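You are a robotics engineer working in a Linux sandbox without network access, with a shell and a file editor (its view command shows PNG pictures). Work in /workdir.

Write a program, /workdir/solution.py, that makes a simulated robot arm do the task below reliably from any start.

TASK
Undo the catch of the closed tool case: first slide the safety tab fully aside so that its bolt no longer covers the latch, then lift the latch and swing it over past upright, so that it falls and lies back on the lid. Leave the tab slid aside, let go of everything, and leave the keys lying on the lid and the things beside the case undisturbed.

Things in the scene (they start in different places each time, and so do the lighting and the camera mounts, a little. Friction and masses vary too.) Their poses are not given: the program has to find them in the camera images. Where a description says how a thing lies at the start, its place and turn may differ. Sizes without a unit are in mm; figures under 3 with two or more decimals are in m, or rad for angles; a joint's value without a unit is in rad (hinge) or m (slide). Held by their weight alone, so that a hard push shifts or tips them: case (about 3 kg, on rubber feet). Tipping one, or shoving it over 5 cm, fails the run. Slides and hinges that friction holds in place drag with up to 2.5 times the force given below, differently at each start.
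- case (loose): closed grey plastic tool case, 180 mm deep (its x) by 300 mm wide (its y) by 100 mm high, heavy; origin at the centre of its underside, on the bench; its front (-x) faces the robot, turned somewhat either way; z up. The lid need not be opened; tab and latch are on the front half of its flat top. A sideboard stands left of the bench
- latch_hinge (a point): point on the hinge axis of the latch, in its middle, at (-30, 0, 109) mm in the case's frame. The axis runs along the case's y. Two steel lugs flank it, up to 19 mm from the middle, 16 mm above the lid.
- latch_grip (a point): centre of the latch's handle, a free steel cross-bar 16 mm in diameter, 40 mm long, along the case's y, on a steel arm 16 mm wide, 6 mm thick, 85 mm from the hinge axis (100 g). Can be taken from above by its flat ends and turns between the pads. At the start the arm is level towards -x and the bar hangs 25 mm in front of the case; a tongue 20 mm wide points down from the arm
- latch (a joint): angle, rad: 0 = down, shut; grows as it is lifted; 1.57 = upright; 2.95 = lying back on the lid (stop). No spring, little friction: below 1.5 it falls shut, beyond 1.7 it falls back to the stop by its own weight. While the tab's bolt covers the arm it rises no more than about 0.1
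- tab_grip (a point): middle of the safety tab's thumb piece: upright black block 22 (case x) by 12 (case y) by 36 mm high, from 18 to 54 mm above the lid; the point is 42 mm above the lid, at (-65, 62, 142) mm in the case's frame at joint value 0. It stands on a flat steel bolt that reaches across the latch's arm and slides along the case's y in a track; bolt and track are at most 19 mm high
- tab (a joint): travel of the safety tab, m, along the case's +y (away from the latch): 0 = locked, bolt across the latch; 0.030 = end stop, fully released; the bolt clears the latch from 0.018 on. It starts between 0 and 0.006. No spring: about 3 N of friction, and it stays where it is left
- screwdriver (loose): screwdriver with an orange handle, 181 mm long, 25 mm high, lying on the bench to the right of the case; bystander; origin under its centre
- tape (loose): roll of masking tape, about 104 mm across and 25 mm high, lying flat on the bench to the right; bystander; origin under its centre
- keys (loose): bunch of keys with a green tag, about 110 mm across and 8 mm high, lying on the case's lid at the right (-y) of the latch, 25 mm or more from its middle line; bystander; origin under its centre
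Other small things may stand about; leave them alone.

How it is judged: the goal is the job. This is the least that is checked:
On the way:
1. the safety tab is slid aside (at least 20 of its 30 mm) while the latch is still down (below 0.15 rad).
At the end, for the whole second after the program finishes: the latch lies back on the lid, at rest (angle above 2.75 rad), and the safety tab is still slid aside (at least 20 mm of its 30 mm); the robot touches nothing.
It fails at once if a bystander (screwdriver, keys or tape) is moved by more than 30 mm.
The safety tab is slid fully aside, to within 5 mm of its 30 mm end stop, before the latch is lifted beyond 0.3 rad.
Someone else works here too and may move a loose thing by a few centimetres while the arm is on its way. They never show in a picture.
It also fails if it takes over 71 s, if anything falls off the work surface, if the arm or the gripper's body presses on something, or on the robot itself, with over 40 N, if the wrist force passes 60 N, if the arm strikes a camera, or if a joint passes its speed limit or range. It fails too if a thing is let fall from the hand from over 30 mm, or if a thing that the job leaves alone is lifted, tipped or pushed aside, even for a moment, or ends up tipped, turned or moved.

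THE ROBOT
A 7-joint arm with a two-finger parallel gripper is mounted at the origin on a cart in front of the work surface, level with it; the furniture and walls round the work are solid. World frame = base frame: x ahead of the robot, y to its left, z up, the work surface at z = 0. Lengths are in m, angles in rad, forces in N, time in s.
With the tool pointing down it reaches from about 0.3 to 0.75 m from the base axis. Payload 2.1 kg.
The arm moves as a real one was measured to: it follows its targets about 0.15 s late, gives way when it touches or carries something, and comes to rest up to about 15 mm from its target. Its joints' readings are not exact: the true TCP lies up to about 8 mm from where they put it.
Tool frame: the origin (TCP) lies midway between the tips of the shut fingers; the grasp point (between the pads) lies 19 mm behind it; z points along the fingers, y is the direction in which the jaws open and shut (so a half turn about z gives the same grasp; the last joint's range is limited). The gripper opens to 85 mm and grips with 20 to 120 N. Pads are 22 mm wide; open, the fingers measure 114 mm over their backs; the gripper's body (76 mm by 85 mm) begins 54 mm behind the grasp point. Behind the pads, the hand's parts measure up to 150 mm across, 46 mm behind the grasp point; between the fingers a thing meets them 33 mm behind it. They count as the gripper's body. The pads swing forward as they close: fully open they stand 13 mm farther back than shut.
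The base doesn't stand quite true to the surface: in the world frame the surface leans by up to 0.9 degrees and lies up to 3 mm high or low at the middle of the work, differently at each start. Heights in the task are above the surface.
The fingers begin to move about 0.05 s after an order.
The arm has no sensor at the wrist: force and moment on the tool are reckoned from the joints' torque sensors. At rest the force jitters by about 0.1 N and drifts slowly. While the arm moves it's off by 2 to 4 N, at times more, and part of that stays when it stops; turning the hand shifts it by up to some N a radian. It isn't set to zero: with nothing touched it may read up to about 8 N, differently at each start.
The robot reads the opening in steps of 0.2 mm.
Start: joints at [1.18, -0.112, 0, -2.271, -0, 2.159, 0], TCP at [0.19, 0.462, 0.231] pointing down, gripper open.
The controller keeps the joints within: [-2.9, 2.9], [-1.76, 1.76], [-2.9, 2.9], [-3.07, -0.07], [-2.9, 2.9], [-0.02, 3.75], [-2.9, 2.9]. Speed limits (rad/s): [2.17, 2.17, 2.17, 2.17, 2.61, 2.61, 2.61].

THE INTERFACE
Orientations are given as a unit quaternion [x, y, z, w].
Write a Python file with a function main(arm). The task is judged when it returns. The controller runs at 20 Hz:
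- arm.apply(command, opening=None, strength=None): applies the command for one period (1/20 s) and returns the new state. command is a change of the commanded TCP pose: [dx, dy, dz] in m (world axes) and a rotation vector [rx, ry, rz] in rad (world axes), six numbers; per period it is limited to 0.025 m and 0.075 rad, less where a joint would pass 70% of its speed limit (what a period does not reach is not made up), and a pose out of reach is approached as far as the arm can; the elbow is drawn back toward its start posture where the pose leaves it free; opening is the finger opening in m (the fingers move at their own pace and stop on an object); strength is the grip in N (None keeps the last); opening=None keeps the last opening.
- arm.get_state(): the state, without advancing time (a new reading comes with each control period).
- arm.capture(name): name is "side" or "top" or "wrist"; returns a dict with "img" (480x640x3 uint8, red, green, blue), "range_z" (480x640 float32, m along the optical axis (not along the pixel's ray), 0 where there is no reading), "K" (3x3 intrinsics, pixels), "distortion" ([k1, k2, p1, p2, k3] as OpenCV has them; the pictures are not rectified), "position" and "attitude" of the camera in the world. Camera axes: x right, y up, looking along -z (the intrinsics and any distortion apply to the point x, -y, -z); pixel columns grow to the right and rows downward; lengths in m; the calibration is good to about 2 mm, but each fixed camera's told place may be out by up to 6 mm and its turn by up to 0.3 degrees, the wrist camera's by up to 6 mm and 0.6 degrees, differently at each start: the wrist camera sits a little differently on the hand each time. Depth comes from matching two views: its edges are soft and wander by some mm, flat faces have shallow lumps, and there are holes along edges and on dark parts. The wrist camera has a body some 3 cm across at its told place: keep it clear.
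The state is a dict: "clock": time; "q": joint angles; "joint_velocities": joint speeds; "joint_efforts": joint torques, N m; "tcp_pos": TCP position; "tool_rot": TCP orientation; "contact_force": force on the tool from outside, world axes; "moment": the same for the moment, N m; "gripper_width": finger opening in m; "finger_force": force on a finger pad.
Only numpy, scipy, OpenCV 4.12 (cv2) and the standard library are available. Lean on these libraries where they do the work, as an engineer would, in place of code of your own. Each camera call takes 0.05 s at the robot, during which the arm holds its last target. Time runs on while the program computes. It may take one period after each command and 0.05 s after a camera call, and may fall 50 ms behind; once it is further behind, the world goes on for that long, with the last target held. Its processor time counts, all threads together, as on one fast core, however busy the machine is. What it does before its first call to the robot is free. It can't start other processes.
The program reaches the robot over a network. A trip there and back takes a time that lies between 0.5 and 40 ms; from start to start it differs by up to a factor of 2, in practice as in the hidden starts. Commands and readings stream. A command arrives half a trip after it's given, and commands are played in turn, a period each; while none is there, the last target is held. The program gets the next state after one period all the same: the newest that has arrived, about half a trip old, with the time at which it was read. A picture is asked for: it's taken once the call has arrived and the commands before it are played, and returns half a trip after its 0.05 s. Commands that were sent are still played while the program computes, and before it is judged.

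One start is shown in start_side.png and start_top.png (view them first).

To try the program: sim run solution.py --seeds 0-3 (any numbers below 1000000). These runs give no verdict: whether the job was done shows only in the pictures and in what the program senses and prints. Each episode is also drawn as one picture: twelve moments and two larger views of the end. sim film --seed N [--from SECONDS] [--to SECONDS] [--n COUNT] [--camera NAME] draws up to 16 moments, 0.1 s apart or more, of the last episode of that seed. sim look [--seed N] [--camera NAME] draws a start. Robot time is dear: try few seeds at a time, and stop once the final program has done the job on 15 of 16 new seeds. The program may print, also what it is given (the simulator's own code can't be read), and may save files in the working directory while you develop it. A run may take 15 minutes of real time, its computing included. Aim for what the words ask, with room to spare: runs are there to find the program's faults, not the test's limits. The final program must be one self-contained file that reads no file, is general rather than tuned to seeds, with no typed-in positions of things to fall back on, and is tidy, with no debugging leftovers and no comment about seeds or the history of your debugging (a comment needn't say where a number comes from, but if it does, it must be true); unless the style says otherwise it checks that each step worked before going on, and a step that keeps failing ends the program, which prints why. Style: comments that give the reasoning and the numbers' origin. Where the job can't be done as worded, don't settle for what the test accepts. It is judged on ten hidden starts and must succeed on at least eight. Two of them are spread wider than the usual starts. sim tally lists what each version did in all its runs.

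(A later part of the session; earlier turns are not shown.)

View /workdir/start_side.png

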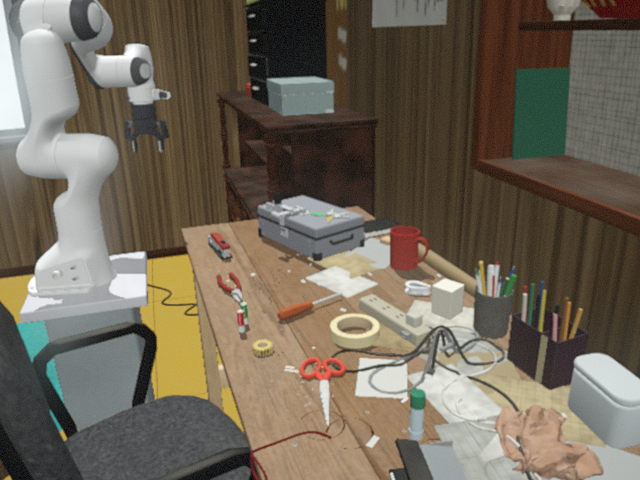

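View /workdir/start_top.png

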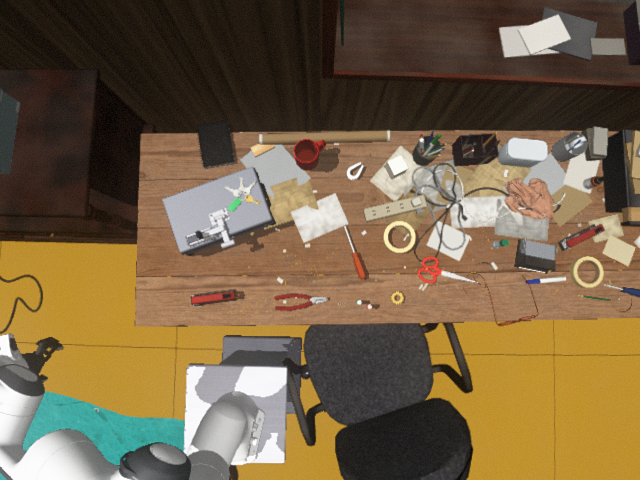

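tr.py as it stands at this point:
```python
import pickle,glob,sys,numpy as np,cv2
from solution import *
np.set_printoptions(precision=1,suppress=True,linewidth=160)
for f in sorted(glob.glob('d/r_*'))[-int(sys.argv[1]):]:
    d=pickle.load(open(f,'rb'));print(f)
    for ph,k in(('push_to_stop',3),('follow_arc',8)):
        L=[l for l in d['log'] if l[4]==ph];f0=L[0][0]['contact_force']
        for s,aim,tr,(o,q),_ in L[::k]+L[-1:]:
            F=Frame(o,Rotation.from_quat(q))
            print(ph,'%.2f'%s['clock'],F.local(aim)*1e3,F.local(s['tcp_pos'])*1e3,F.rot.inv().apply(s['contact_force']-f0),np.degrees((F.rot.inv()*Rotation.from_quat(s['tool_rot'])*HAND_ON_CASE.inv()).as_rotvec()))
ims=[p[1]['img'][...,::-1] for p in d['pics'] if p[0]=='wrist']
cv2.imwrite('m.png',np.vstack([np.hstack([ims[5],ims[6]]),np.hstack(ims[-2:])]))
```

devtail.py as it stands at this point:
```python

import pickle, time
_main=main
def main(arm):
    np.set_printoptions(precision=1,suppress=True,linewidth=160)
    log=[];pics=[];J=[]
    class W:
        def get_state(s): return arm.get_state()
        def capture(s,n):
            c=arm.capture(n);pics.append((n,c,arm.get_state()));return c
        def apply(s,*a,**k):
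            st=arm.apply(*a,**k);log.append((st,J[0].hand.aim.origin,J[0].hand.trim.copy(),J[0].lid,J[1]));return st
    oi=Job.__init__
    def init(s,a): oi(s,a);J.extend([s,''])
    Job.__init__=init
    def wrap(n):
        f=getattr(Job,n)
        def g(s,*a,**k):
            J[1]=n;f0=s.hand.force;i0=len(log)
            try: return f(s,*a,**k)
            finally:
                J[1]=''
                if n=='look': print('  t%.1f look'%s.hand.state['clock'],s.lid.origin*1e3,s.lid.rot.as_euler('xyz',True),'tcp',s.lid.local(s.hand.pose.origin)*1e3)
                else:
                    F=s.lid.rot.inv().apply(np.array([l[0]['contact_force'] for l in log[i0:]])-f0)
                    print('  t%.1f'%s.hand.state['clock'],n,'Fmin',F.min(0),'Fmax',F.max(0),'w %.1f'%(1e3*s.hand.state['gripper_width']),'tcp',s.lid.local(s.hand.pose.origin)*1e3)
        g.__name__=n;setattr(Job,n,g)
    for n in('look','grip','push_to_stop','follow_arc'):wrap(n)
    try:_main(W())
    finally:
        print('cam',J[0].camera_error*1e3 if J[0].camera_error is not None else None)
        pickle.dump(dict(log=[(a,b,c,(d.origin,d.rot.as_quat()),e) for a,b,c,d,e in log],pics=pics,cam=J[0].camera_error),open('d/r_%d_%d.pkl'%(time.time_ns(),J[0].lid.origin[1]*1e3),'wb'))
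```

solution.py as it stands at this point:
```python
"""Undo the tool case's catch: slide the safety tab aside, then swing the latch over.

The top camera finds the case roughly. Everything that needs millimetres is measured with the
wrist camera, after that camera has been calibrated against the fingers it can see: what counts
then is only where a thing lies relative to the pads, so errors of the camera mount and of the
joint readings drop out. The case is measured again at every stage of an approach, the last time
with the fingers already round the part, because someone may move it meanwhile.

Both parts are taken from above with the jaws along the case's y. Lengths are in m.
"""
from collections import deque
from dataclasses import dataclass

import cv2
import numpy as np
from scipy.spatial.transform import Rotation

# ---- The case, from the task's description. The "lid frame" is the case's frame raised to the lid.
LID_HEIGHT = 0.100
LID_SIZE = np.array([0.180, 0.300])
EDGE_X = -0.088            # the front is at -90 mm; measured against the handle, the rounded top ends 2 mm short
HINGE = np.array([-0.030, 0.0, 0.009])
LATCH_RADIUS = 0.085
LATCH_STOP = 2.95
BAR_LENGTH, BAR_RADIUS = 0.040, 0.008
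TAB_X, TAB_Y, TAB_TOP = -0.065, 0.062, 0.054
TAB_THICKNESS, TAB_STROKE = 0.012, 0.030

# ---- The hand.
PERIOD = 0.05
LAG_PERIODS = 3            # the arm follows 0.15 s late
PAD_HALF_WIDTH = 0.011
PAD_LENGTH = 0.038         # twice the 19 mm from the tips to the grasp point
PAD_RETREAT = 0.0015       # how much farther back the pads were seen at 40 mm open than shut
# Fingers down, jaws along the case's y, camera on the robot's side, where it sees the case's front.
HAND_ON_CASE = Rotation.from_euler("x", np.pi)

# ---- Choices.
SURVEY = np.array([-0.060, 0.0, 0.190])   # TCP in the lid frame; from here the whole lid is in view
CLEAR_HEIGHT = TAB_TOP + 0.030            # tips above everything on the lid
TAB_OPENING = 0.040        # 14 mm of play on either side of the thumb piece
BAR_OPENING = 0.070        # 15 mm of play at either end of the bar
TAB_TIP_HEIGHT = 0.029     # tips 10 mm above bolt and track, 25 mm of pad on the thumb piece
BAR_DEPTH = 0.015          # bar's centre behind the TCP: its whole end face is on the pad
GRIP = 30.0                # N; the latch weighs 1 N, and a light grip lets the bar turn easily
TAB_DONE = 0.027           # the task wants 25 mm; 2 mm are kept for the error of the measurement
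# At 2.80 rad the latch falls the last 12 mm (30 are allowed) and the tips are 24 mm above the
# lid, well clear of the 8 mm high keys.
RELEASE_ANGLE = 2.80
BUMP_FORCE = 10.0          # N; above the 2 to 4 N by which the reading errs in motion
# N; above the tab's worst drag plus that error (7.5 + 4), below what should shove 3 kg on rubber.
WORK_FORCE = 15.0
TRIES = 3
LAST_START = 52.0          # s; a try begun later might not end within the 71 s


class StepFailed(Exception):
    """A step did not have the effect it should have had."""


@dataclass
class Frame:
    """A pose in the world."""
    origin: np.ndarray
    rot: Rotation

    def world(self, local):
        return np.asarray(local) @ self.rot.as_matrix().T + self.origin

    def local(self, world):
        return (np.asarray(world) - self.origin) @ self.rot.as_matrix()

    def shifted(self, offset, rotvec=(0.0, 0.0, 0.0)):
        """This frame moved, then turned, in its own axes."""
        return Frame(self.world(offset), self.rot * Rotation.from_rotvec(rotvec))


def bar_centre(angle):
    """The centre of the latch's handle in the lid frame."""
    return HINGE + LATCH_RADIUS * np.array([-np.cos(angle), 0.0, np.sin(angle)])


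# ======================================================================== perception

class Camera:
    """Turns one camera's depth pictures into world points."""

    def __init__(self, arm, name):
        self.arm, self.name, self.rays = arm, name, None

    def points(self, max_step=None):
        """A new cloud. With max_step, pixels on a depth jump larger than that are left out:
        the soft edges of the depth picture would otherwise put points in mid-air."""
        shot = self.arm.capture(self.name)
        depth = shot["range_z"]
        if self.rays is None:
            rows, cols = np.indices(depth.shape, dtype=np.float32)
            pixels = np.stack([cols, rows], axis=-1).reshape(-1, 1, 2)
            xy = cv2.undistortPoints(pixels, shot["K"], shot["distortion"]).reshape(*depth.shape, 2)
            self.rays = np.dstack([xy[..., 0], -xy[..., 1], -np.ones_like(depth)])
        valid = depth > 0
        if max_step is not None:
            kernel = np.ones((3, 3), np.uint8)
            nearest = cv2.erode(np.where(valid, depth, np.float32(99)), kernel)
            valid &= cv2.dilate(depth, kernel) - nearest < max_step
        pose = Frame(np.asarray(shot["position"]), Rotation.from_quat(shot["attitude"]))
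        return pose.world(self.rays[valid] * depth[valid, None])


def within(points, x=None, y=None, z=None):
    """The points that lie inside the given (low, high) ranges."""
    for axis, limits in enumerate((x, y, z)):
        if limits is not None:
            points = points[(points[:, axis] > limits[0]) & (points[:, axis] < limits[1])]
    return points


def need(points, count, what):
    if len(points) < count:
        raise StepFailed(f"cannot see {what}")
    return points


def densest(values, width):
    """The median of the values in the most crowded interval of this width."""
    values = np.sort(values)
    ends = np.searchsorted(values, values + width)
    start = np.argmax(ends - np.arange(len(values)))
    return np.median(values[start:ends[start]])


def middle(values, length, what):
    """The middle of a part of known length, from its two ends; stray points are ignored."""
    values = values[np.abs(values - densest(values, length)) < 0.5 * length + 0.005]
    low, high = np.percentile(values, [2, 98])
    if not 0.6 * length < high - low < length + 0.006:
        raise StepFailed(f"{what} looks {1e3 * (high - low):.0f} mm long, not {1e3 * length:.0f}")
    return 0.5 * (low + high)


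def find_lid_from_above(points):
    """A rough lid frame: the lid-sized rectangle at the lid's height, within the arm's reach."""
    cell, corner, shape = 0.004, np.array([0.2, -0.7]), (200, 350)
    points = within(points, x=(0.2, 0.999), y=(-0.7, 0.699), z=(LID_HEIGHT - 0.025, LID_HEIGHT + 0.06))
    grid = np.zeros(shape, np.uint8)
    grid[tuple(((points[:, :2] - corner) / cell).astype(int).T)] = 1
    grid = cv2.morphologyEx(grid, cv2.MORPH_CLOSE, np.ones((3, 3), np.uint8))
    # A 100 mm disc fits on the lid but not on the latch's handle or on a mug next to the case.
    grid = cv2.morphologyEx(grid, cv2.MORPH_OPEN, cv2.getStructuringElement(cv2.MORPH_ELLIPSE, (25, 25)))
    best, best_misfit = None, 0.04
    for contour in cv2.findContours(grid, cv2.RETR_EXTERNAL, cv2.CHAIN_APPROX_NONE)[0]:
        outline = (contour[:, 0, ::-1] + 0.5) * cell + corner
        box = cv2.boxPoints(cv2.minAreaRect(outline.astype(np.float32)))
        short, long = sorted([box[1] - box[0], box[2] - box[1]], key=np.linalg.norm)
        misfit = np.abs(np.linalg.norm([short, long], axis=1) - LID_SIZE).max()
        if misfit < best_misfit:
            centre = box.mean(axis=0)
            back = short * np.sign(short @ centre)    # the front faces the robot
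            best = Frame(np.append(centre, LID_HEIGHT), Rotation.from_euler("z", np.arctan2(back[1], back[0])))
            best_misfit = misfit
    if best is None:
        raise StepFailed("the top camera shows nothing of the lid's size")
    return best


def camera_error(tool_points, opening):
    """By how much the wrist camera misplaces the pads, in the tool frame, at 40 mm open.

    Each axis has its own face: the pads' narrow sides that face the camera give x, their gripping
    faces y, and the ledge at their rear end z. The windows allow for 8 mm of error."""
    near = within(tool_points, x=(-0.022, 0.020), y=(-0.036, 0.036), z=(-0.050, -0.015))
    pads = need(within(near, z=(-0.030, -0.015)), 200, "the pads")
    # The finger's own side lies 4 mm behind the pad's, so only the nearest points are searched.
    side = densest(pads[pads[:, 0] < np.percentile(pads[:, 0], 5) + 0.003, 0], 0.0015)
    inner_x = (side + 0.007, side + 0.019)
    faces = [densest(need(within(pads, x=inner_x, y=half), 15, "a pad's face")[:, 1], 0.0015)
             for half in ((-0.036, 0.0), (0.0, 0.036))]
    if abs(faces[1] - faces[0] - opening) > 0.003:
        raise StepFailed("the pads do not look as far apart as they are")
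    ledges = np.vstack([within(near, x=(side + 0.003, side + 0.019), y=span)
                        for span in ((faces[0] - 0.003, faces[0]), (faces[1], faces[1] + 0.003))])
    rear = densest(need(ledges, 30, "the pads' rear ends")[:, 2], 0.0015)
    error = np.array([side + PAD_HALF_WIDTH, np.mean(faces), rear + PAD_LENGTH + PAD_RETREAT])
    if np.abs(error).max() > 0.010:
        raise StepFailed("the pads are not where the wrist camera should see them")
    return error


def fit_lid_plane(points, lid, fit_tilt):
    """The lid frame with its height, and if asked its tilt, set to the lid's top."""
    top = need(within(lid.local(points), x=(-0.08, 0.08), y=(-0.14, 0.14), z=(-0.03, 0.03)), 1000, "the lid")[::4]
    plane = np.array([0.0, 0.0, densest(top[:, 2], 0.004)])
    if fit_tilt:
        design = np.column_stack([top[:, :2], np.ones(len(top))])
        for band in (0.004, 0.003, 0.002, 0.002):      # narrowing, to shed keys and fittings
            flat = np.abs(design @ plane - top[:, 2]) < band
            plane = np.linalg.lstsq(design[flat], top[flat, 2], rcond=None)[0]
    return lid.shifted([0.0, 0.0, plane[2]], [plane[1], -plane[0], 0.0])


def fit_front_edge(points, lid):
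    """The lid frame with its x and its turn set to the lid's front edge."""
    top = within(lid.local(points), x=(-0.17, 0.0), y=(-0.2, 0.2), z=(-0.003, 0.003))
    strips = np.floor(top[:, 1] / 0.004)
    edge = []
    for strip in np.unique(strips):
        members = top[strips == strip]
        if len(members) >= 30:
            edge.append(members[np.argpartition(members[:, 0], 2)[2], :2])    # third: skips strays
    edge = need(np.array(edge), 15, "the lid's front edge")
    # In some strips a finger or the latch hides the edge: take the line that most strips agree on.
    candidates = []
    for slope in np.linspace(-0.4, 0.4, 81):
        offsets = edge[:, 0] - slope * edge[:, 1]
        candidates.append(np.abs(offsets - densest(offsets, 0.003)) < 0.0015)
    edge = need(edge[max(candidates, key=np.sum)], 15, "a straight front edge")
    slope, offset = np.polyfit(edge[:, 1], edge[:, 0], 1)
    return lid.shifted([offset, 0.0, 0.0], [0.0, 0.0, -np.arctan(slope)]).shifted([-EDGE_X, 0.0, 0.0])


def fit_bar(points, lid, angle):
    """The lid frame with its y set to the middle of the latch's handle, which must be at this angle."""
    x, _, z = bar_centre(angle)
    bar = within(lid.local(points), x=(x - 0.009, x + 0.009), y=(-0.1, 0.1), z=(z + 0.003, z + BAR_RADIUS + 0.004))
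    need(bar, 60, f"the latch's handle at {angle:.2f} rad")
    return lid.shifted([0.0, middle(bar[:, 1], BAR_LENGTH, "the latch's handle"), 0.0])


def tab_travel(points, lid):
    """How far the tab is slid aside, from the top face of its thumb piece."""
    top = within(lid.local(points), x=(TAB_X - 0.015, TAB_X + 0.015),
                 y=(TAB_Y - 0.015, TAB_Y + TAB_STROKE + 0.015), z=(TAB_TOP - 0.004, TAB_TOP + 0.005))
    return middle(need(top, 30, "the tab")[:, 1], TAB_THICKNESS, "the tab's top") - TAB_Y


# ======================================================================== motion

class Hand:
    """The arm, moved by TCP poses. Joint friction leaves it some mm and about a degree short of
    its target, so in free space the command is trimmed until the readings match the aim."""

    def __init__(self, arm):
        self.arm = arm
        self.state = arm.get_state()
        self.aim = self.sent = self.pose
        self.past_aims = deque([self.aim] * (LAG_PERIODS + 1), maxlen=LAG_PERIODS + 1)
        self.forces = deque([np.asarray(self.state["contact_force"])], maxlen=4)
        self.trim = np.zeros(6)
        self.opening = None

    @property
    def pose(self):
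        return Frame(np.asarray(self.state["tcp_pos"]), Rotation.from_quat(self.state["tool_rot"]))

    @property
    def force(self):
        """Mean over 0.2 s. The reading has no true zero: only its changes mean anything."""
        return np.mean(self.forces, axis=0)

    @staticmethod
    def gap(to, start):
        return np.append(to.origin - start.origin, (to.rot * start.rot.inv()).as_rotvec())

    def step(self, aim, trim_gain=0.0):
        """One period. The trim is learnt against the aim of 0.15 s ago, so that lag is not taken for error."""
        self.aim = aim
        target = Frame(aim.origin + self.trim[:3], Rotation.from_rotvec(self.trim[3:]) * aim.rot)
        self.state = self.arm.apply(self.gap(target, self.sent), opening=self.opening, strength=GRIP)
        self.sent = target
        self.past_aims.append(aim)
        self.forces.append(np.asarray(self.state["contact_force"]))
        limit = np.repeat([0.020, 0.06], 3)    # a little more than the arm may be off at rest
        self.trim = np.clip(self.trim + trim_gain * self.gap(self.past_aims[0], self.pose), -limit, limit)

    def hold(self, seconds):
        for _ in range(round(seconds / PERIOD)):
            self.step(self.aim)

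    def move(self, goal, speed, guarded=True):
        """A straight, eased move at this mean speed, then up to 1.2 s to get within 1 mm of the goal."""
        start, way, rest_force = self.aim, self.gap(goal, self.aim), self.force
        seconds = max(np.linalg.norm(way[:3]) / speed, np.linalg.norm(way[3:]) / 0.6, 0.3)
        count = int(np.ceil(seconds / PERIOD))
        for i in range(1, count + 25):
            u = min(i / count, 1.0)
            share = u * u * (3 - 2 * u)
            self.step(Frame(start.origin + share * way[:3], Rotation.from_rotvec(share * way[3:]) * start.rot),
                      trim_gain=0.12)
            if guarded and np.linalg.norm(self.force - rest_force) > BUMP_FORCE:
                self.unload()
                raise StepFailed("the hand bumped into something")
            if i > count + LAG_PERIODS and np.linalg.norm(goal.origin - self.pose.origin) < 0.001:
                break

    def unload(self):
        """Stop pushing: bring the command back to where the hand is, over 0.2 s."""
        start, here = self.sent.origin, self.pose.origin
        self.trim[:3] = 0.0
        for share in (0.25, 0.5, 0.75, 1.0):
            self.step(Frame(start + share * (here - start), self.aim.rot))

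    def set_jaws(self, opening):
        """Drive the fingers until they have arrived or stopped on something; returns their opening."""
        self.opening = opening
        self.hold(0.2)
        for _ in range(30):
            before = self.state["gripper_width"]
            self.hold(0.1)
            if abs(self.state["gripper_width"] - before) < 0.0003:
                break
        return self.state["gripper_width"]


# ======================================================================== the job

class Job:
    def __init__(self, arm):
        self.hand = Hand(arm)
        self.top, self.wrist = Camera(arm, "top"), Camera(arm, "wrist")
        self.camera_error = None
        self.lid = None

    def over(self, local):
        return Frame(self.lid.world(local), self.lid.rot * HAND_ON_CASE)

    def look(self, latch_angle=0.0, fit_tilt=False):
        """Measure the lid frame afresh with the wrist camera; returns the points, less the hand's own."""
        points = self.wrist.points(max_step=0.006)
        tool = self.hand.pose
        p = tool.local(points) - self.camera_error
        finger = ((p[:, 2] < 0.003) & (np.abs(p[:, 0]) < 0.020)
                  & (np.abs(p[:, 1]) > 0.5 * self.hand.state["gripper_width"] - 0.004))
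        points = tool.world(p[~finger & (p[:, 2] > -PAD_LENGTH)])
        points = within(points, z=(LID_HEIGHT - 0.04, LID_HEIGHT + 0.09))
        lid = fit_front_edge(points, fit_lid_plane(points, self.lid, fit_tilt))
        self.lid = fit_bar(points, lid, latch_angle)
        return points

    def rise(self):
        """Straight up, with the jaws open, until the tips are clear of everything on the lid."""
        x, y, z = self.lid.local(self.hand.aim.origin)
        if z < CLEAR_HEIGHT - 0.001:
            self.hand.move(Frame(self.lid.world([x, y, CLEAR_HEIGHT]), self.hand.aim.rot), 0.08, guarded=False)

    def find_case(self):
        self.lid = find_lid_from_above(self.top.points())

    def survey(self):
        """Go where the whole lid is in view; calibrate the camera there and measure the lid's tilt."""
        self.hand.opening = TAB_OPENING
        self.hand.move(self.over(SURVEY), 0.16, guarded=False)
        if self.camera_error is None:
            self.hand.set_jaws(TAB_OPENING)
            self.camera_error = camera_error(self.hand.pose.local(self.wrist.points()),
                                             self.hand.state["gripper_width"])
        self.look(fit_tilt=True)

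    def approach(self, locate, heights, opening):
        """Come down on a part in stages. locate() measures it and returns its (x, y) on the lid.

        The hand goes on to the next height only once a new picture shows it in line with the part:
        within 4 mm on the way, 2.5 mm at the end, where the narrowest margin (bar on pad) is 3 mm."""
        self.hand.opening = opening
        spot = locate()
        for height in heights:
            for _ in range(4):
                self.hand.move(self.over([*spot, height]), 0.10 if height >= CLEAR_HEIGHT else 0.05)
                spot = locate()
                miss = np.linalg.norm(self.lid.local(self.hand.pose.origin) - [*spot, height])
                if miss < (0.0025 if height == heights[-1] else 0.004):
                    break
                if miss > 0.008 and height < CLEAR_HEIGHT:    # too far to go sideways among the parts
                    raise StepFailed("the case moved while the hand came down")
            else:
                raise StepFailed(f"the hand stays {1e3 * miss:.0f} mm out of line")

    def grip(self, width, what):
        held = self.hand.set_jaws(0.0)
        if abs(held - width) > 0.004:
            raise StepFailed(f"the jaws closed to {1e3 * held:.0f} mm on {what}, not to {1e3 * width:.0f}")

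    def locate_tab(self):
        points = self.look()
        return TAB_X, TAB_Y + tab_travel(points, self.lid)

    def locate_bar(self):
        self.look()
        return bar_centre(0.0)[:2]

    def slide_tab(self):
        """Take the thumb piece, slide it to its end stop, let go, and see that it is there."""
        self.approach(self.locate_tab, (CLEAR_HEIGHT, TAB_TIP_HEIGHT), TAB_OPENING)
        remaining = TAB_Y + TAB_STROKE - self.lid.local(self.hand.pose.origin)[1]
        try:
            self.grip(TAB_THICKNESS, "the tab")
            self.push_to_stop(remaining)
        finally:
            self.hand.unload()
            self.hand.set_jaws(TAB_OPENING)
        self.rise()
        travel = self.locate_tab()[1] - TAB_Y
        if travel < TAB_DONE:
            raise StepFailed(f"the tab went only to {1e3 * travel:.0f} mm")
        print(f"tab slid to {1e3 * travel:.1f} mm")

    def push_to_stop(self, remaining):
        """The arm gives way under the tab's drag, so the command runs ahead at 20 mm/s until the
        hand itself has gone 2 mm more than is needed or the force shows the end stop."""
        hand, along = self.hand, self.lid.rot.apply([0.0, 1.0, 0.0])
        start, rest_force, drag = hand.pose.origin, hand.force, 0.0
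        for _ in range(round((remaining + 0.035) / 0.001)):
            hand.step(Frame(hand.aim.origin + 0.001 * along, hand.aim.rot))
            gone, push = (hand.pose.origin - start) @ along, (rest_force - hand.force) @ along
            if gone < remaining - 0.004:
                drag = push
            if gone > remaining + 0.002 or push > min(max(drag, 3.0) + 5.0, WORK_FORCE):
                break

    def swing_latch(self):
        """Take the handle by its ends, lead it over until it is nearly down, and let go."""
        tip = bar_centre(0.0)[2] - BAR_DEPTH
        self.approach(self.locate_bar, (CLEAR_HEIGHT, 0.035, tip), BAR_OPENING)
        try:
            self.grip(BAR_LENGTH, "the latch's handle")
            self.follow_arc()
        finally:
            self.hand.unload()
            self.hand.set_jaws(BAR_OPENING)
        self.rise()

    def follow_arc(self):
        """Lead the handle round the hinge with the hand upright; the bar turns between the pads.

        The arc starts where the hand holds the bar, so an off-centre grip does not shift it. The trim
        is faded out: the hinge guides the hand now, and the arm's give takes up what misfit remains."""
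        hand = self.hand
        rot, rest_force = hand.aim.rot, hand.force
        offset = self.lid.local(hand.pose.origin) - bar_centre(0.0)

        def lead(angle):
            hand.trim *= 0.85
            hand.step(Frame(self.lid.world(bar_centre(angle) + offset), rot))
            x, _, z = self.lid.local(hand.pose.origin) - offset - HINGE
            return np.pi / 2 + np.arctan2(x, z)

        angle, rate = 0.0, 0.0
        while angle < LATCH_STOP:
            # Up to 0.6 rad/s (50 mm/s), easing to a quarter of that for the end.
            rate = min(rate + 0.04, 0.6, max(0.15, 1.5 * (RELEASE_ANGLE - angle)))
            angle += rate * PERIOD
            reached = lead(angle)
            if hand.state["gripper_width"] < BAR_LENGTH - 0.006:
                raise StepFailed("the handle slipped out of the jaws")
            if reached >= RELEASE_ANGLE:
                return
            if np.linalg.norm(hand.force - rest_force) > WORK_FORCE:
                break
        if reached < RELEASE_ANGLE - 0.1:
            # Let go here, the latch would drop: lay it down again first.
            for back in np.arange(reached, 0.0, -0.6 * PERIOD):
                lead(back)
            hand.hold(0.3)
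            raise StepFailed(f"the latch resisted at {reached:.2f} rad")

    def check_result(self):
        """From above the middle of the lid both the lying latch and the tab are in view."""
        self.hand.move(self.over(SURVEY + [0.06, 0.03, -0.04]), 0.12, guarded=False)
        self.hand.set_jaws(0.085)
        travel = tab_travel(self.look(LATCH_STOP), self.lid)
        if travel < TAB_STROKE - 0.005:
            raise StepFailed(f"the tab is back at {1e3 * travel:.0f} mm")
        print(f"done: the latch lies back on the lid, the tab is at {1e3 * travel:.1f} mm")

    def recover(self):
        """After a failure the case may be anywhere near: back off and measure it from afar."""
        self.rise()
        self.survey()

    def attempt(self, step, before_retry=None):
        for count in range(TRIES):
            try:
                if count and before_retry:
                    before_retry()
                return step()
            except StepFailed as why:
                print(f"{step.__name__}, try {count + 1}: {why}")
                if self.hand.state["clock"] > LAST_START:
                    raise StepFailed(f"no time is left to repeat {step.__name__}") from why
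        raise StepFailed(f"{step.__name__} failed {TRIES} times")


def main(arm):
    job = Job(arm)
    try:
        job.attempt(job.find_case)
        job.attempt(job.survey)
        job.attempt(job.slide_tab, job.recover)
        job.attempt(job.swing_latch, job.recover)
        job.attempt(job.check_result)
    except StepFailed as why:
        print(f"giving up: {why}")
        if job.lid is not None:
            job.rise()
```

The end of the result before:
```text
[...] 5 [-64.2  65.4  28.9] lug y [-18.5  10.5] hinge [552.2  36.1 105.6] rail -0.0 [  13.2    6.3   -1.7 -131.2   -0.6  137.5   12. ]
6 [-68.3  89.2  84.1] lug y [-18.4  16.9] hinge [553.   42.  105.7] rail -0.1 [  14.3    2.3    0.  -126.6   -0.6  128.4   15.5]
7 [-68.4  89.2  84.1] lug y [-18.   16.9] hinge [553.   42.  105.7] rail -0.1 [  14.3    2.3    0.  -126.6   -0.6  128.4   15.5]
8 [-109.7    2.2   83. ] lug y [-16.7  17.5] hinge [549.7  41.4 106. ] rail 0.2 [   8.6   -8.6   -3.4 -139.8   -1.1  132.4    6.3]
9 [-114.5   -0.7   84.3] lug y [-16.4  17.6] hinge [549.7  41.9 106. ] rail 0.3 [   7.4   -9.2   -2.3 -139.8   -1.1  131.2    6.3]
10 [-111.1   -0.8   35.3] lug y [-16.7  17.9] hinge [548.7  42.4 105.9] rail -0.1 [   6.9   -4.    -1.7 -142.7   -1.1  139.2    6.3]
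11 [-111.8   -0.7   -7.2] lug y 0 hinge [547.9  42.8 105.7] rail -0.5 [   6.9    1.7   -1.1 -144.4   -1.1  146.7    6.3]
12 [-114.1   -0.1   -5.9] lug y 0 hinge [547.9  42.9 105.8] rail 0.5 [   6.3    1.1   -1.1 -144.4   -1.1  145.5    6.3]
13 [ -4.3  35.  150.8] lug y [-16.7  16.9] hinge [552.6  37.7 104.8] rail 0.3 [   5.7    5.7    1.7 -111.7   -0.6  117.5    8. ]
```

```bash
cd /workdir; python3 - <<'E'
s=open('solution.py').read()
def rep(a,b):
    global s
    assert s.count(a)==1,a
    s=s.replace(a,b)
def between(a,b,new):
    global s
    i=s.index(a);j=s.index(b,i);s=s[:i]+new+s[j:]
between("GRIP = 30.0","# At 2.80",'''GRIP = 20.0                # N, the least there is: the bar must turn between the pads
# The task wants 25 mm. Tab and handle are both seen from the side, which makes the travel read
# 1 to 2 mm short, so a reading of 26 mm leaves a margin.
TAB_DONE = 0.026
''')
between("# N; above the tab's worst","TRIES",'''SLIDE_FORCE = 13.0         # N; above the tab's worst drag plus that error (7.5 + 4)
SWING_FORCE = 20.0         # N; about twice what a normal swing was measured to need
''')
rep("LAST_START = 52.0 ","LAST_START = 48.0 ")
rep('''def move(self, goal, speed, guarded=True):
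        """A straight, eased move at this mean speed, then up to 1.2 s to get within 1 mm of the goal."""''',
'''def move(self, goal, speed, guarded=True, tolerance=0.001):
        """A straight, eased move at this mean speed, then up to 1.2 s to get within the tolerance."""''')
rep("self.pose.origin) < 0.001:","self.pose.origin) < tolerance:")
rep('''    def unload(self):''','''    def give(self, rest_force, direction):
        """How far to yield in this period along a direction that a mechanism holds fast.

        Joint friction makes even 1 mm of misfit cost several N, and some 10 N shift the case. The
        first 2 N may be error of the reading; 0.8 mm/s per N is slow enough for the arm's lag."""
        load = (self.force - rest_force) @ direction
        return 0.0008 * PERIOD * (load - np.clip(load, -2.0, 2.0))

    def unload(self):''')
rep('''            self.hand.move(Frame(self.lid.world([x, y, CLEAR_HEIGHT]), self.hand.aim.rot), 0.08, guarded=False)''',
'''            self.hand.move(Frame(self.lid.world([x, y, CLEAR_HEIGHT]), self.hand.aim.rot), 0.08,
                           guarded=False, tolerance=ROUGH)''')
rep("TRIES = 3","ROUGH = 0.008              # good enough for a place that is only looked from\nTRIES = 3")
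between("        self.hand.opening = TAB_OPENING\n        self.hand.move(self.over(SURVEY)","    def approach",'''        self.hand.opening = TAB_OPENING
        for _ in range(2):
            self.hand.move(self.over(SURVEY), 0.16, guarded=False, tolerance=ROUGH)
            self.hand.hold(0.2)
            if self.camera_error is None:
                self.camera_error = camera_error(self.hand.pose.local(self.wrist.points()),
                                                 self.hand.state["gripper_width"])
            self.look(fit_tilt=True)
            # Much farther off than this, a finger could hide the tab.
            if np.linalg.norm(self.lid.local(self.hand.pose.origin) - SURVEY) < 0.025:
                break

''')
between("    def push_to_stop","    def swing_latch",'''    def push_to_stop(self, remaining):
        """Slide the tab until the hand stalls at the end stop.

        The arm gives way under the drag, so the command runs ahead of the hand: at 20 mm/s, and at
        8 mm/s over the last 7 mm. The case slides at little more than the tab's worst drag, so the
        stop is told by the stall, which shows before much force has built up."""
        hand = self.hand
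        across, along, _ = self.lid.rot.as_matrix().T
        start, rest_force, drag = hand.pose.origin, hand.force, 0.0
        gone = deque([0.0], maxlen=4)
        for _ in range(round(5.0 / PERIOD)):
            speed = 0.020 if remaining - gone[-1] > 0.007 else 0.008
            shift = speed * PERIOD * along + hand.give(rest_force, across) * across
            hand.step(Frame(hand.aim.origin + shift, hand.aim.rot))
            gone.append((hand.pose.origin - start) @ along)
            left, push = remaining - gone[-1], (rest_force - hand.force) @ along
            if left > 0.004:
                drag = push
            stalled = left < 0.0025 and gone[-1] - gone[0] < 0.0003    # a quarter of the slow speed
            if stalled or left < -0.0015 or push > min(max(drag, 3.0) + 3.0, SLIDE_FORCE):
                break

''')
between("        The arc starts where","    def check_result",'''        The arc starts where the hand holds the bar, so an off-centre grip does not shift it. The
        hinge guides the hand now: the trim is faded out, the radius yields to the force, and
        sideways the command follows the hand, since the joint readings turn the arc's plane by
        some 2 degrees (6 mm over the swing)."""
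        hand = self.hand
        rot, rest_force = hand.aim.rot, hand.force
        centre = HINGE + self.lid.local(hand.pose.origin) - bar_centre(0.0)
        radius, reached = LATCH_RADIUS, 0.0

        def lead(angle):
            """One period towards this angle; returns the angle that the hand has reached."""
            nonlocal radius
            hand.trim *= 0.85
            hand.step(Frame(self.lid.world(centre + radius * spoke(angle)), rot))
            x, y, z = self.lid.local(hand.pose.origin) - centre
            actual = np.pi / 2 + np.arctan2(x, z)
            centre[1] += 0.2 * y
            radius += hand.give(rest_force, self.lid.rot.apply(spoke(actual)))
            radius = np.clip(radius, LATCH_RADIUS - 0.008, LATCH_RADIUS + 0.008)
            return actual

        angle, rate = 0.0, 0.0
        while reached < RELEASE_ANGLE:
            # Up to 0.6 rad/s (50 mm/s), easing to a quarter of that for the end.
            rate = min(rate + 0.04, 0.6, max(0.15, 1.5 * (RELEASE_ANGLE - reached)))
            angle += rate * PERIOD
            reached = lead(angle)
            if hand.state["gripper_width"] < BAR_LENGTH - 0.006:
                raise StepFailed("the handle slipped out of the jaws")
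            # Lag and drag normally keep the hand up to 0.25 rad behind.
            if angle - reached > 0.5 or np.linalg.norm(hand.force - rest_force) > SWING_FORCE:
                break
        if reached < RELEASE_ANGLE - 0.1:
            # Let go here, the latch would drop: lay it down again first.
            for back in np.arange(reached, -0.1, -0.6 * PERIOD):
                lead(back)
            hand.hold(0.3)
            raise StepFailed(f"the latch resisted at {reached:.2f} rad")

''')
between("def bar_centre","# =====",'''def spoke(angle):
    """The direction of the latch's arm in the lid frame."""
    return np.array([-np.cos(angle), 0.0, np.sin(angle)])


def bar_centre(angle):
    """The centre of the latch's handle in the lid frame."""
    return HINGE + LATCH_RADIUS * spoke(angle)


''')
rep('''        self.hand.move(self.over(SURVEY + [0.06, 0.03, -0.04]), 0.12, guarded=False)
        self.hand.set_jaws(0.085)
''','''        self.hand.opening = 0.085
        self.hand.move(self.over([0.0, 0.030, 0.150]), 0.12, guarded=False, tolerance=ROUGH)
        self.hand.hold(0.2)
''')
open('solution.py','w').write(s)

t=open('devtail.py').read()
t=t.replace("    try:_main(W())\n",'''    try:
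        _main(W());j=J[0];print('END t',j.hand.state['clock'])
        j.hand.move(Frame(np.array([.25,.42,.3]),j.hand.aim.rot),.25,False,.01)
        b=pics[0][1];e=arm.capture('top')
        def uv(p):
            q=Frame(b['position'],Rotation.from_quat(b['attitude'])).local(j.lid.world(p))*[1,-1,-1]
            return cv2.projectPoints(q,np.zeros(3),np.zeros(3),b['K'],b['distortion'])[0].reshape(-1,2)
        g=lambda c:cv2.resize(c['img'].astype(np.float32),None,fx=4,fy=4,interpolation=cv2.INTER_CUBIC)
        B,E=g(b),g(e);out=[]
        for p in([.09,.15,0],[-.09,.15,0],[-.09,-.15,0],[0.02,-.08,0]):
            u,v=(uv(np.array([p]))[0]*4).astype(int);r=32 if p[0]!=.02 else 48
            m=cv2.matchTemplate(E[v-r-80:v+r+80,u-r-80:u+r+80],B[v-r:v+r,u-r:u+r],cv2.TM_CCOEFF_NORMED)
            out.append((np.array(cv2.minMaxLoc(m)[3])-80)*.74)
        print('moved mm (3 corners, keys)',*out)
        pics.append(('top',e,None))
''')
t=t.replace("                J[1]=''\n","""                J[1]=''
                if n=='follow_arc': pics.append(('hold',arm.capture('wrist'),arm.get_state()))
""").replace("if n=='look': print","if n=='look': V and print").replace("import pickle, time","import pickle, time\nV=0")
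open('devtail.py','w').write(t)
E
cat solution.py devtail.py > dev.py; sim run dev.py --seeds 0-3;  sed -i 's/^ims=.*/exit()/' tr.py; python3 tr.py 2
```

```text
seed 0: ran (35.22 s, 0.1 s of it while the program computed)
  peaks (forces smoothed over 0.04 s; joint_speed as a share of its limit): {'wrist_N': 8.82, 'joint_speed': 0.3}
  printed:
      t9.9 grip Fmin [ 0.  -0.9 -1.8] Fmax [2.  4.1 1.9] w 11.5 tcp [-63.8  65.   29.4]
      t12.2 push_to_stop Fmin [-2.  -9.2 -2.2] Fmax [ 0.9 -1.2  1. ] w 11.5 tcp [-63.   91.6  29.7]
    tab slid to 28.1 mm
      t21.8 grip Fmin [-1.  -1.7 -1.8] Fmax [1.4 2.6 2.7] w 39.5 tcp [-114.7    0.2   -5.1]
      t27.7 follow_arc Fmin [-4.9 -2.9 -5.7] Fmax [4.6 0.6 6.2] w 39.5 tcp [55.5 -6.1 25. ]
    done: the latch lies back on the lid, the tab is at 28.9 mm
    END t 31.2333
    moved mm (3 corners, keys) [0. 0.] [0. 0.] [0. 0.] [0. 0.]
    cam [ 3.5 -2.7 -1.8]
seed 1: ran (34.96 s, 0.33 s of it while the program computed)
  peaks (forces smoothed over 0.04 s; joint_speed as a share of its limit): {'wrist_N': 9.33, 'joint_speed': 0.28}
  printed:
      t10.0 grip Fmin [ 0.1 -0.  -0.7] Fmax [0.7 0.4 0.2] w 11.5 tcp [-65.   65.7  29.2]
      t12.3 push_to_stop Fmin [ 0.1 -7.5 -5.8] Fmax [ 7.2  0.1 -0.4] w 11.5 tcp [-64.2  92.   29.6]
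    tab slid to 28.2 mm
      t21.9 grip Fmin [-0.3 -2.7 -0.5] Fmax [1.  2.2 0.6] w 39.5 tcp [-114.8    0.2   -5.4]
      t27.8 follow_arc Fmin [-4.8 -0.9 -5. ] Fmax [3.2 1.6 6.6] w 39.5 tcp [55.4 -6.9 24.6]
    done: the latch lies back on the lid, the tab is at 28.3 mm
    END t 31.1667
    moved mm (3 corners, keys) [0. 0.] [0. 0.] [0. 0.] [0. 0.]
    cam [ 2.7  3.2 -1. ]
seed 2: ran (35.58 s, 0.48 s of it while the program computed)
  peaks (forces smoothed over 0.04 s; joint_speed as a share of its limit): {'wrist_N': 6.1, 'joint_speed': 0.29}
  printed:
      t10.3 grip Fmin [-0.1 -0.7 -1. ] Fmax [ 0.4  0.1 -0.2] w 11.5 tcp [-65.2  63.7  29.2]
      t12.5 push_to_stop Fmin [-0.4 -5.4 -0.9] Fmax [ 2.  -0.   0.6] w 11.5 tcp [-64.6  91.1  29.2]
    tab slid to 27.1 mm
      t22.1 grip Fmin [-0.8 -1.7 -1.2] Fmax [1.1 0.4 3.3] w 39.5 tcp [-114.7    0.1   -5.2]
      t28.0 follow_arc Fmin [-5.4 -1.9 -3.9] Fmax [3.5 1.3 7. ] w 39.5 tcp [56.1 -4.5 24.6]
    done: the latch lies back on the lid, the tab is at 29.2 mm
    END t 31.5333
    moved mm (3 corners, keys) [0. 0.] [0. 0.] [0. 0.] [0. 0.]
    cam [ 4.5 -1.4  0.1]
seed 3: ran (34.98 s, 0.16 s of it while the program computed)
  peaks (forces smoothed over 0.04 s; joint_speed as a share of its limit): {'wrist_N': 9.19, 'joint_speed': 0.29}
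  printed:
      t9.8 grip Fmin [-0.1 -0.8 -1.5] Fmax [2.2 0.7 0.1] w 11.5 tcp [-63.8  60.8  29.4]
      t12.4 push_to_stop Fmin [ 0.2 -6.  -4.5] Fmax [ 5.4  0.3 -0.1] w 11.5 tcp [-63.1  91.6  29.9]
    tab slid to 27.6 mm
      t21.8 grip Fmin [-0.3 -1.2 -0.8] Fmax [1.2 1.3 2.6] w 39.5 tcp [-114.5    0.2   -5.3]
      t27.7 follow_arc Fmin [-4.8 -1.7 -4.9] Fmax [4.1 1.  4.9] w 39.5 tcp [55.8 -6.6 24.4]
    done: the latch lies back on the lid, the tab is at 28.7 mm
    END t 31.2
    moved mm (3 corners, keys) [0. 0.] [0. 0.] [0. 0.] [0. 0.]
    cam [ 0.  -1.  -2.6]
seed 0 drawn, picture: /workdir/pics/film_11_0.png
seed 1 drawn, picture: /workdir/pics/film_11_1.png
seed 2 drawn, picture: /workdir/pics/film_11_2.png
seed 3 drawn, picture: /workdir/pics/film_11_3.png
4 run
d/r_1799217817280511657_-102.pkl
push_to_stop 9.97 [-64.2  65.   29.2] [-63.8  65.   29.4] [0. 0. 0.] [ 0.2 -0.2 -0.4]
push_to_stop 10.12 [-64.2  68.   29.2] [-63.8  65.1  29.4] [ 0.1 -1.4 -0.4] [ 0.2 -0.2 -0.4]
push_to_stop 10.28 [-64.2  71.   29.2] [-63.8  65.2  29.4] [ 0.4 -4.  -0.8] [ 0.2 -0.2 -0.4]
push_to_stop 10.43 [-64.2  74.   29.2] [-63.8  65.4  29.3] [ 0.3 -6.3 -0.7] [ 0.2 -0.2 -0.3]
push_to_stop 10.57 [-64.2  77.   29.2] [-63.8  66.1  29.3] [-0.2 -7.1 -0.2] [ 0.2 -0.2 -0.3]
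push_to_stop 10.72 [-64.2  80.   29.2] [-63.7  68.6  29.3] [-1.1 -6.9  1.5] [ 0.2 -0.2  0. ]
push_to_stop 10.88 [-64.2  83.   29.2] [-63.6  71.4  29.4] [-1.8 -6.6  2.1] [ 0.3 -0.2  0. ]
push_to_stop 11.03 [-64.2  86.   29.2] [-63.5  74.2  29.4] [-1.4 -6.5  1.1] [ 0.3 -0.2  0. ]
push_to_stop 11.18 [-64.2  89.   29.2] [-63.4  77.1  29.5] [-1.9 -6.9  0.6] [ 0.3 -0.2  0. ]
push_to_stop 11.32 [-64.2  92.   29.2] [-63.3  79.9  29.5] [-2.3 -7.  -0.1] [ 0.3 -0.2  0. ]
push_to_stop 11.47 [-64.2  95.   29.2] [-63.3  82.7  29.5] [-1.6 -6.6 -0.4] [ 0.4 -0.2  0. ]
push_to_stop 11.62 [-64.2  98.   29.2] [-63.2  85.5  29.6] [-1.2 -6.3  0. ] [ 0.4 -0.2  0. ]
push_to_stop 11.78 [-64.2  99.8  29.2] [-63.1  88.3  29.6] [-0.4 -6.5  0. ] [ 0.4 -0.2  0. ]
push_to_stop 11.93 [-64.2 101.   29.2] [-63.   90.6  29.7] [ 0.2 -6.2 -0.2] [ 0.4 -0.2  0. ]
push_to_stop 12.07 [-64.2 102.2  29.2] [-63.   91.6  29.7] [ 0.4 -7.9 -1.1] [ 0.4 -0.2 -0. ]
push_to_stop 12.18 [-64.2 103.   29.2] [-63.   91.6  29.7] [ 0.5 -7.8 -1. ] [ 0.4 -0.2 -0. ]
follow_arc 21.87 [-114.7    0.2   -4.9] [-114.7    0.1   -5.1] [0. 0. 0.] [0.1 0.1 0.1]
follow_arc 22.27 [-114.4    0.2    2.5] [-114.7    0.2   -5.1] [-0.8 -0.7 -0. ] [0.1 0.  0.1]
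follow_arc 22.67 [-110.9    0.1   20. ] [-113.9    0.     1.5] [-3.1 -1.8 -3.1] [ 0.1 -0.1  0.1]
follow_arc 23.07 [-102.6   -0.2   38.6] [-108.5   -0.5   22.5] [-4.  -3.3 -1.6] [ 0.1 -0.2  0.1]
follow_arc 23.47 [-90.2  -0.7  54.7] [-99.1  -1.1  40.2] [-5.5 -1.9 -0.7] [ 0.1 -0.1  0.3]
follow_arc 23.87 [-74.2  -1.5  67.4] [-83.6  -2.   57.8] [-2.  -3.1 -4. ] [-0.  -0.9  0.5]
follow_arc 24.27 [-55.6  -2.2  75.4] [-68.1  -2.7  68.8] [-2.6 -2.4 -2.1] [-0.  -0.9  0.8]
follow_arc 24.67 [-35.7  -3.   79.2] [-49.9  -3.4  76.3] [-5.1 -0.9  1.2] [-0.  -0.8  1. ]
follow_arc 25.07 [-15.5  -3.7  78.2] [-29.4  -4.2  79.5] [-4.5 -1.4  2.4] [-0.  -0.9  1. ]
follow_arc 25.47 [ 3.9 -4.4 72.5] [-7.9 -4.9 77.8] [-3.1 -0.8  4.2] [-0.  -1.2  1. ]
follow_arc 25.87 [21.6 -5.1 62.5] [12.6 -5.5 70.9] [-2.4 -0.6  6.3] [-0.  -1.4  1. ]
follow_arc 26.27 [36.7 -5.6 48.7] [29.9 -5.9 59.9] [-0.7 -1.4  5.6] [ 0.  -1.3  1. ]
follow_arc 26.67 [47.3 -5.9 33.2] [43.5 -6.1 45.8] [ 1.  -1.8  5.8] [ 0.1 -0.9  1.1]
follow_arc 27.07 [51.8 -6.1 24.5] [51.2 -6.1 33.9] [ 3.  -1.7  5. ] [ 0.2 -0.5  1.1]
follow_arc 27.47 [54.4 -6.1 19.8] [54.1 -6.1 28.1] [ 3.3 -1.2  5. ] [ 0.2 -0.4  1.1]
follow_arc 27.72 [56.  -6.1 16.8] [55.5 -6.1 25. ] [ 3.  -0.9  4.6] [ 0.3 -0.4  1.1]
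d/r_1799217819738944763_-87.pkl
push_to_stop 10.32 [-65.2  64.5  29. ] [-65.2  63.7  29.2] [0. 0. 0.] [ 0.1 -0.1  0.1]
push_to_stop 10.47 [-65.2  67.5  29. ] [-65.2  63.8  29.2] [-0.  -1.7 -0.5] [ 0.1 -0.1  0.1]
push_to_stop 10.62 [-65.2  70.5  29. ] [-65.2  64.   29.1] [ 0.2 -3.8 -0.6] [ 0.1 -0.1  0.1]
push_to_stop 10.78 [-65.2  73.5  29. ] [-65.1  65.5  29.1] [-0.5 -3.9  0.7] [ 0.1 -0.1  0.3]
push_to_stop 10.93 [-65.2  76.5  29. ] [-65.2  68.1  29.1] [-0.3 -4.6 -0. ] [ 0.1 -0.1  0.6]
push_to_stop 11.07 [-65.2  79.5  29. ] [-65.1  70.5  29.1] [ 0.2 -4.5  0.1] [ 0.1 -0.1  0.8]
push_to_stop 11.22 [-65.2  82.5  29. ] [-65.1  73.   29.1] [ 0.  -4.5  0.5] [ 0.1 -0.1  0.9]
push_to_stop 11.38 [-65.2  85.5  29. ] [-65.   75.9  29.1] [-0.1 -4.5  0.6] [ 0.1 -0.1  0.9]
push_to_stop 11.53 [-65.2  88.5  29. ] [-64.9  78.7  29.2] [-0.  -4.6  0.2] [ 0.1 -0.1  0.9]
push_to_stop 11.68 [-65.2  91.5  29. ] [-64.9  81.4  29.2] [-0.2 -4.5 -0.1] [ 0.1 -0.1  0.9]
push_to_stop 11.82 [-65.2  94.5  29. ] [-64.8  84.1  29.2] [ 0.8 -4.4  0.5] [ 0.1 -0.   0.9]
push_to_stop 11.97 [-65.2  96.9  29. ] [-64.7  86.8  29.2] [ 1.1 -4.1  0.8] [ 0.1 -0.   0.9]
push_to_stop 12.12 [-65.2  98.1  29. ] [-64.6  89.4  29.2] [ 1.2 -3.9 -0.2] [ 0.1 -0.   0.9]
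push_to_stop 12.28 [-65.2  99.3  29. ] [-64.6  90.7  29.2] [ 1.3 -4.  -0. ] [ 0.1 -0.   0.9]
push_to_stop 12.43 [-65.2 100.5  29. ] [-64.6  91.1  29.2] [ 1.8 -5.4 -0.5] [ 0.1 -0.   0.9]
push_to_stop 12.47 [-65.2 100.9  29. ] [-64.6  91.1  29.2] [ 1.7 -5.4 -0.4] [ 0.1 -0.   0.9]
follow_arc 22.17 [-114.7    0.1   -5. ] [-114.7    0.    -5.2] [0. 0. 0.] [0.1 0.1 0. ]
follow_arc 22.57 [-114.4    0.1    2.4] [-114.7    0.1   -5.1] [-0.6 -0.5 -0.1] [0.1 0.  0. ]
follow_arc 22.97 [-110.9    0.    19.9] [-114.    -0.     1.3] [-3.  -0.1 -2.1] [ 0.1 -0.1  0. ]
follow_arc 23.37 [-102.7   -0.1   38.5] [-108.8   -0.2   22.1] [-4.7  0.4 -0.3] [ 0.1 -0.2  0.1]
follow_arc 23.77 [-90.5  -0.4  54.9] [-99.3  -0.6  40. ] [-6.1 -0.7  0.7] [ 0.2 -0.1  0.3]
follow_arc 24.17 [-74.6  -0.8  67.9] [-84.1  -1.1  57.5] [-0.8 -0.1 -1.9] [ 0.  -0.8  0.7]
follow_arc 24.57 [-55.9  -1.3  76.4] [-68.4  -1.6  68.9] [-2.6 -0.7 -0.2] [ 0.  -0.9  1. ]
follow_arc 24.97 [-35.8  -1.8  80.3] [-50.2  -2.1  76.6] [-3.7 -0.8  1.8] [ 0.  -0.8  1. ]
follow_arc 25.37 [-15.3  -2.3  79.3] [-29.7  -2.6  80. ] [-3.9  0.4  2.4] [ 0.1 -0.9  1. ]
follow_arc 25.77 [ 4.4 -2.8 73.5] [-7.9 -3.2 78.4] [-3.2  0.4  5.2] [ 0.1 -1.2  1. ]
follow_arc 26.17 [22.4 -3.4 63.5] [12.5 -3.6 71.6] [-1.3 -0.6  6.8] [ 0.1 -1.3  1. ]
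follow_arc 26.57 [37.6 -3.8 49.4] [29.7 -4.  60.7] [-1.  -1.8  6. ] [ 0.2 -1.1  1. ]
follow_arc 26.97 [48.5 -4.1 33.4] [43.2 -4.3 46.8] [ 1.3 -1.1  8. ] [ 0.4 -0.6  1. ]
follow_arc 27.37 [53.3 -4.3 24.5] [52.  -4.4 33.2] [ 1.5 -0.   6.4] [ 0.4 -0.4  1. ]
follow_arc 27.77 [55.8 -4.4 19.7] [54.7 -4.5 27.8] [ 2.3 -0.6  6.6] [ 0.4 -0.4  1. ]
follow_arc 28.02 [57.2 -4.5 16.6] [56.1 -4.5 24.6] [ 2.8 -0.3  6.3] [ 0.5 -0.4  1. ]
```

```bash
cd /workdir; python3 - <<'E'
import pickle,glob,cv2,numpy as np
ims=[]
for f in sorted(glob.glob('d/r_*'))[-4:]:
    d=pickle.load(open(f,'rb'));ims+=[p[1]['img'][...,::-1] for p in d['pics'] if p[0]=='hold']
cv2.imwrite('m.png',np.vstack([np.hstack(ims[:2]),np.hstack(ims[2:])]))
E
cat > inj.py <<'E'

# displace the hand (and the belief) without telling the program: the same as the case moving the other way
_ap=Job.approach;_mv=Hand.move;_fc=Job.find_case;JJ=[];done=set()
def fc(s):
    _fc(s);JJ.append(s);s.lid=s.lid.shifted(TOPOFF,[0,0,.12])
fc.__name__='find_case';Job.find_case=fc
def mv(h,goal,speed,guarded=True,tolerance=.001):
    if JJ and guarded:
        j=JJ[0];z=j.lid.local(goal.origin)[2];key='tab' if abs(z-TAB_TIP_HEIGHT)<.001 else 'bar' if z<0 else None
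        if key and key not in done:
            done.add(key);o=j.lid.rot.apply(OFF[key]);print('inject',key,OFF[key])
            _mv(h,Frame(h.aim.origin+o,h.aim.rot),.1,False,.004);j.lid=Frame(j.lid.origin+o,j.lid.rot);goal=Frame(goal.origin+o,goal.rot)
    return _mv(h,goal,speed,guarded,tolerance)
Hand.move=mv
E
(cat solution.py; echo 'TOPOFF=[-.045,0,0];OFF=dict(tab=[0,.025,0],bar=[-.03,0,0])'; cat inj.py devtail.py) > devA.py
(cat solution.py; echo 'TOPOFF=[.04,-.03,0];OFF=dict(tab=[-.03,0,0],bar=[.025,-.015,0])'; cat inj.py devtail.py) > devB.py
sim run devA.py --seeds 4; sim run devB.py --seeds 5
```

View /workdir/m.png

```text
seed 4: ran (59.32 s, 0.52 s of it while the program computed)
  peaks (forces smoothed over 0.04 s; joint_speed as a share of its limit): {'wrist_N': 18.86, 'joint_speed': 0.32}
  printed:
    inject tab [0, 0.025, 0]
    slide_tab, try 1: the hand bumped into something
      t19.1 grip Fmin [-0.3 -0.8 -1.2] Fmax [1.1 1.1 0.2] w 11.5 tcp [-64.5  64.5  29. ]
      t21.7 push_to_stop Fmin [ 0.3 -7.2 -5.7] Fmax [ 6.6  0.7 -0.5] w 11.5 tcp [-63.7  91.8  29.1]
    tab slid to 27.9 mm
    inject bar [-0.03, 0, 0]
    swing_latch, try 1: cannot see the lid's front edge
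      t46.0 grip Fmin [-0.3 -4.2 -1.3] Fmax [1.  1.  1.1] w 39.5 tcp [-114.4   -0.1   -5. ]
      t51.9 follow_arc Fmin [-4.5 -3.4 -4.8] Fmax [4.9 2.4 5.1] w 39.5 tcp [55.6 -7.7 25. ]
    done: the latch lies back on the lid, the tab is at 29.0 mm
    END t 55.4167
    moved mm (3 corners, keys) [-0.7  0. ] [0. 0.] [0. 0.] [0. 0.]
    cam [-0.8 -0.9  4.5]
seed 4 drawn, picture: /workdir/pics/film_12_4.png
1 run
seed 5: ran (53.9 s, 1.27 s of it while the program computed)
  peaks (forces smoothed over 0.04 s; joint_speed as a share of its limit): {'wrist_N': 8.57, 'joint_speed': 0.36}
  printed:
    inject tab [-0.03, 0, 0]
    slide_tab, try 1: the case moved while the hand came down
      t17.3 grip Fmin [-0.1 -1.2  0.1] Fmax [0.9 7.  3.6] w 11.5 tcp [-63.4  61.   28.6]
      t19.8 push_to_stop Fmin [-0.3 -9.8 -3.4] Fmax [ 1.8 -1.4  1. ] w 11.5 tcp [-62.7  91.7  28.6]
    tab slid to 28.1 mm
    inject bar [0.025, -0.015, 0]
    swing_latch, try 1: cannot see a straight front edge
      t40.3 grip Fmin [-1.  -1.3 -0.6] Fmax [0.1 0.  1.6] w 39.5 tcp [-114.6    0.3   -6.4]
      t46.3 follow_arc Fmin [-4.1 -1.1 -4.7] Fmax [2.9 2.  5.9] w 39.5 tcp [56.2 -4.8 23.6]
    done: the latch lies back on the lid, the tab is at 29.3 mm
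    END t 49.725
    moved mm (3 corners, keys) [0. 0.] [0. 0.] [0. 0.] [0. 0.]
    cam [-3.7 -2.2  2.6]
seed 5 drawn, picture: /workdir/pics/film_13_5.png
1 run
```

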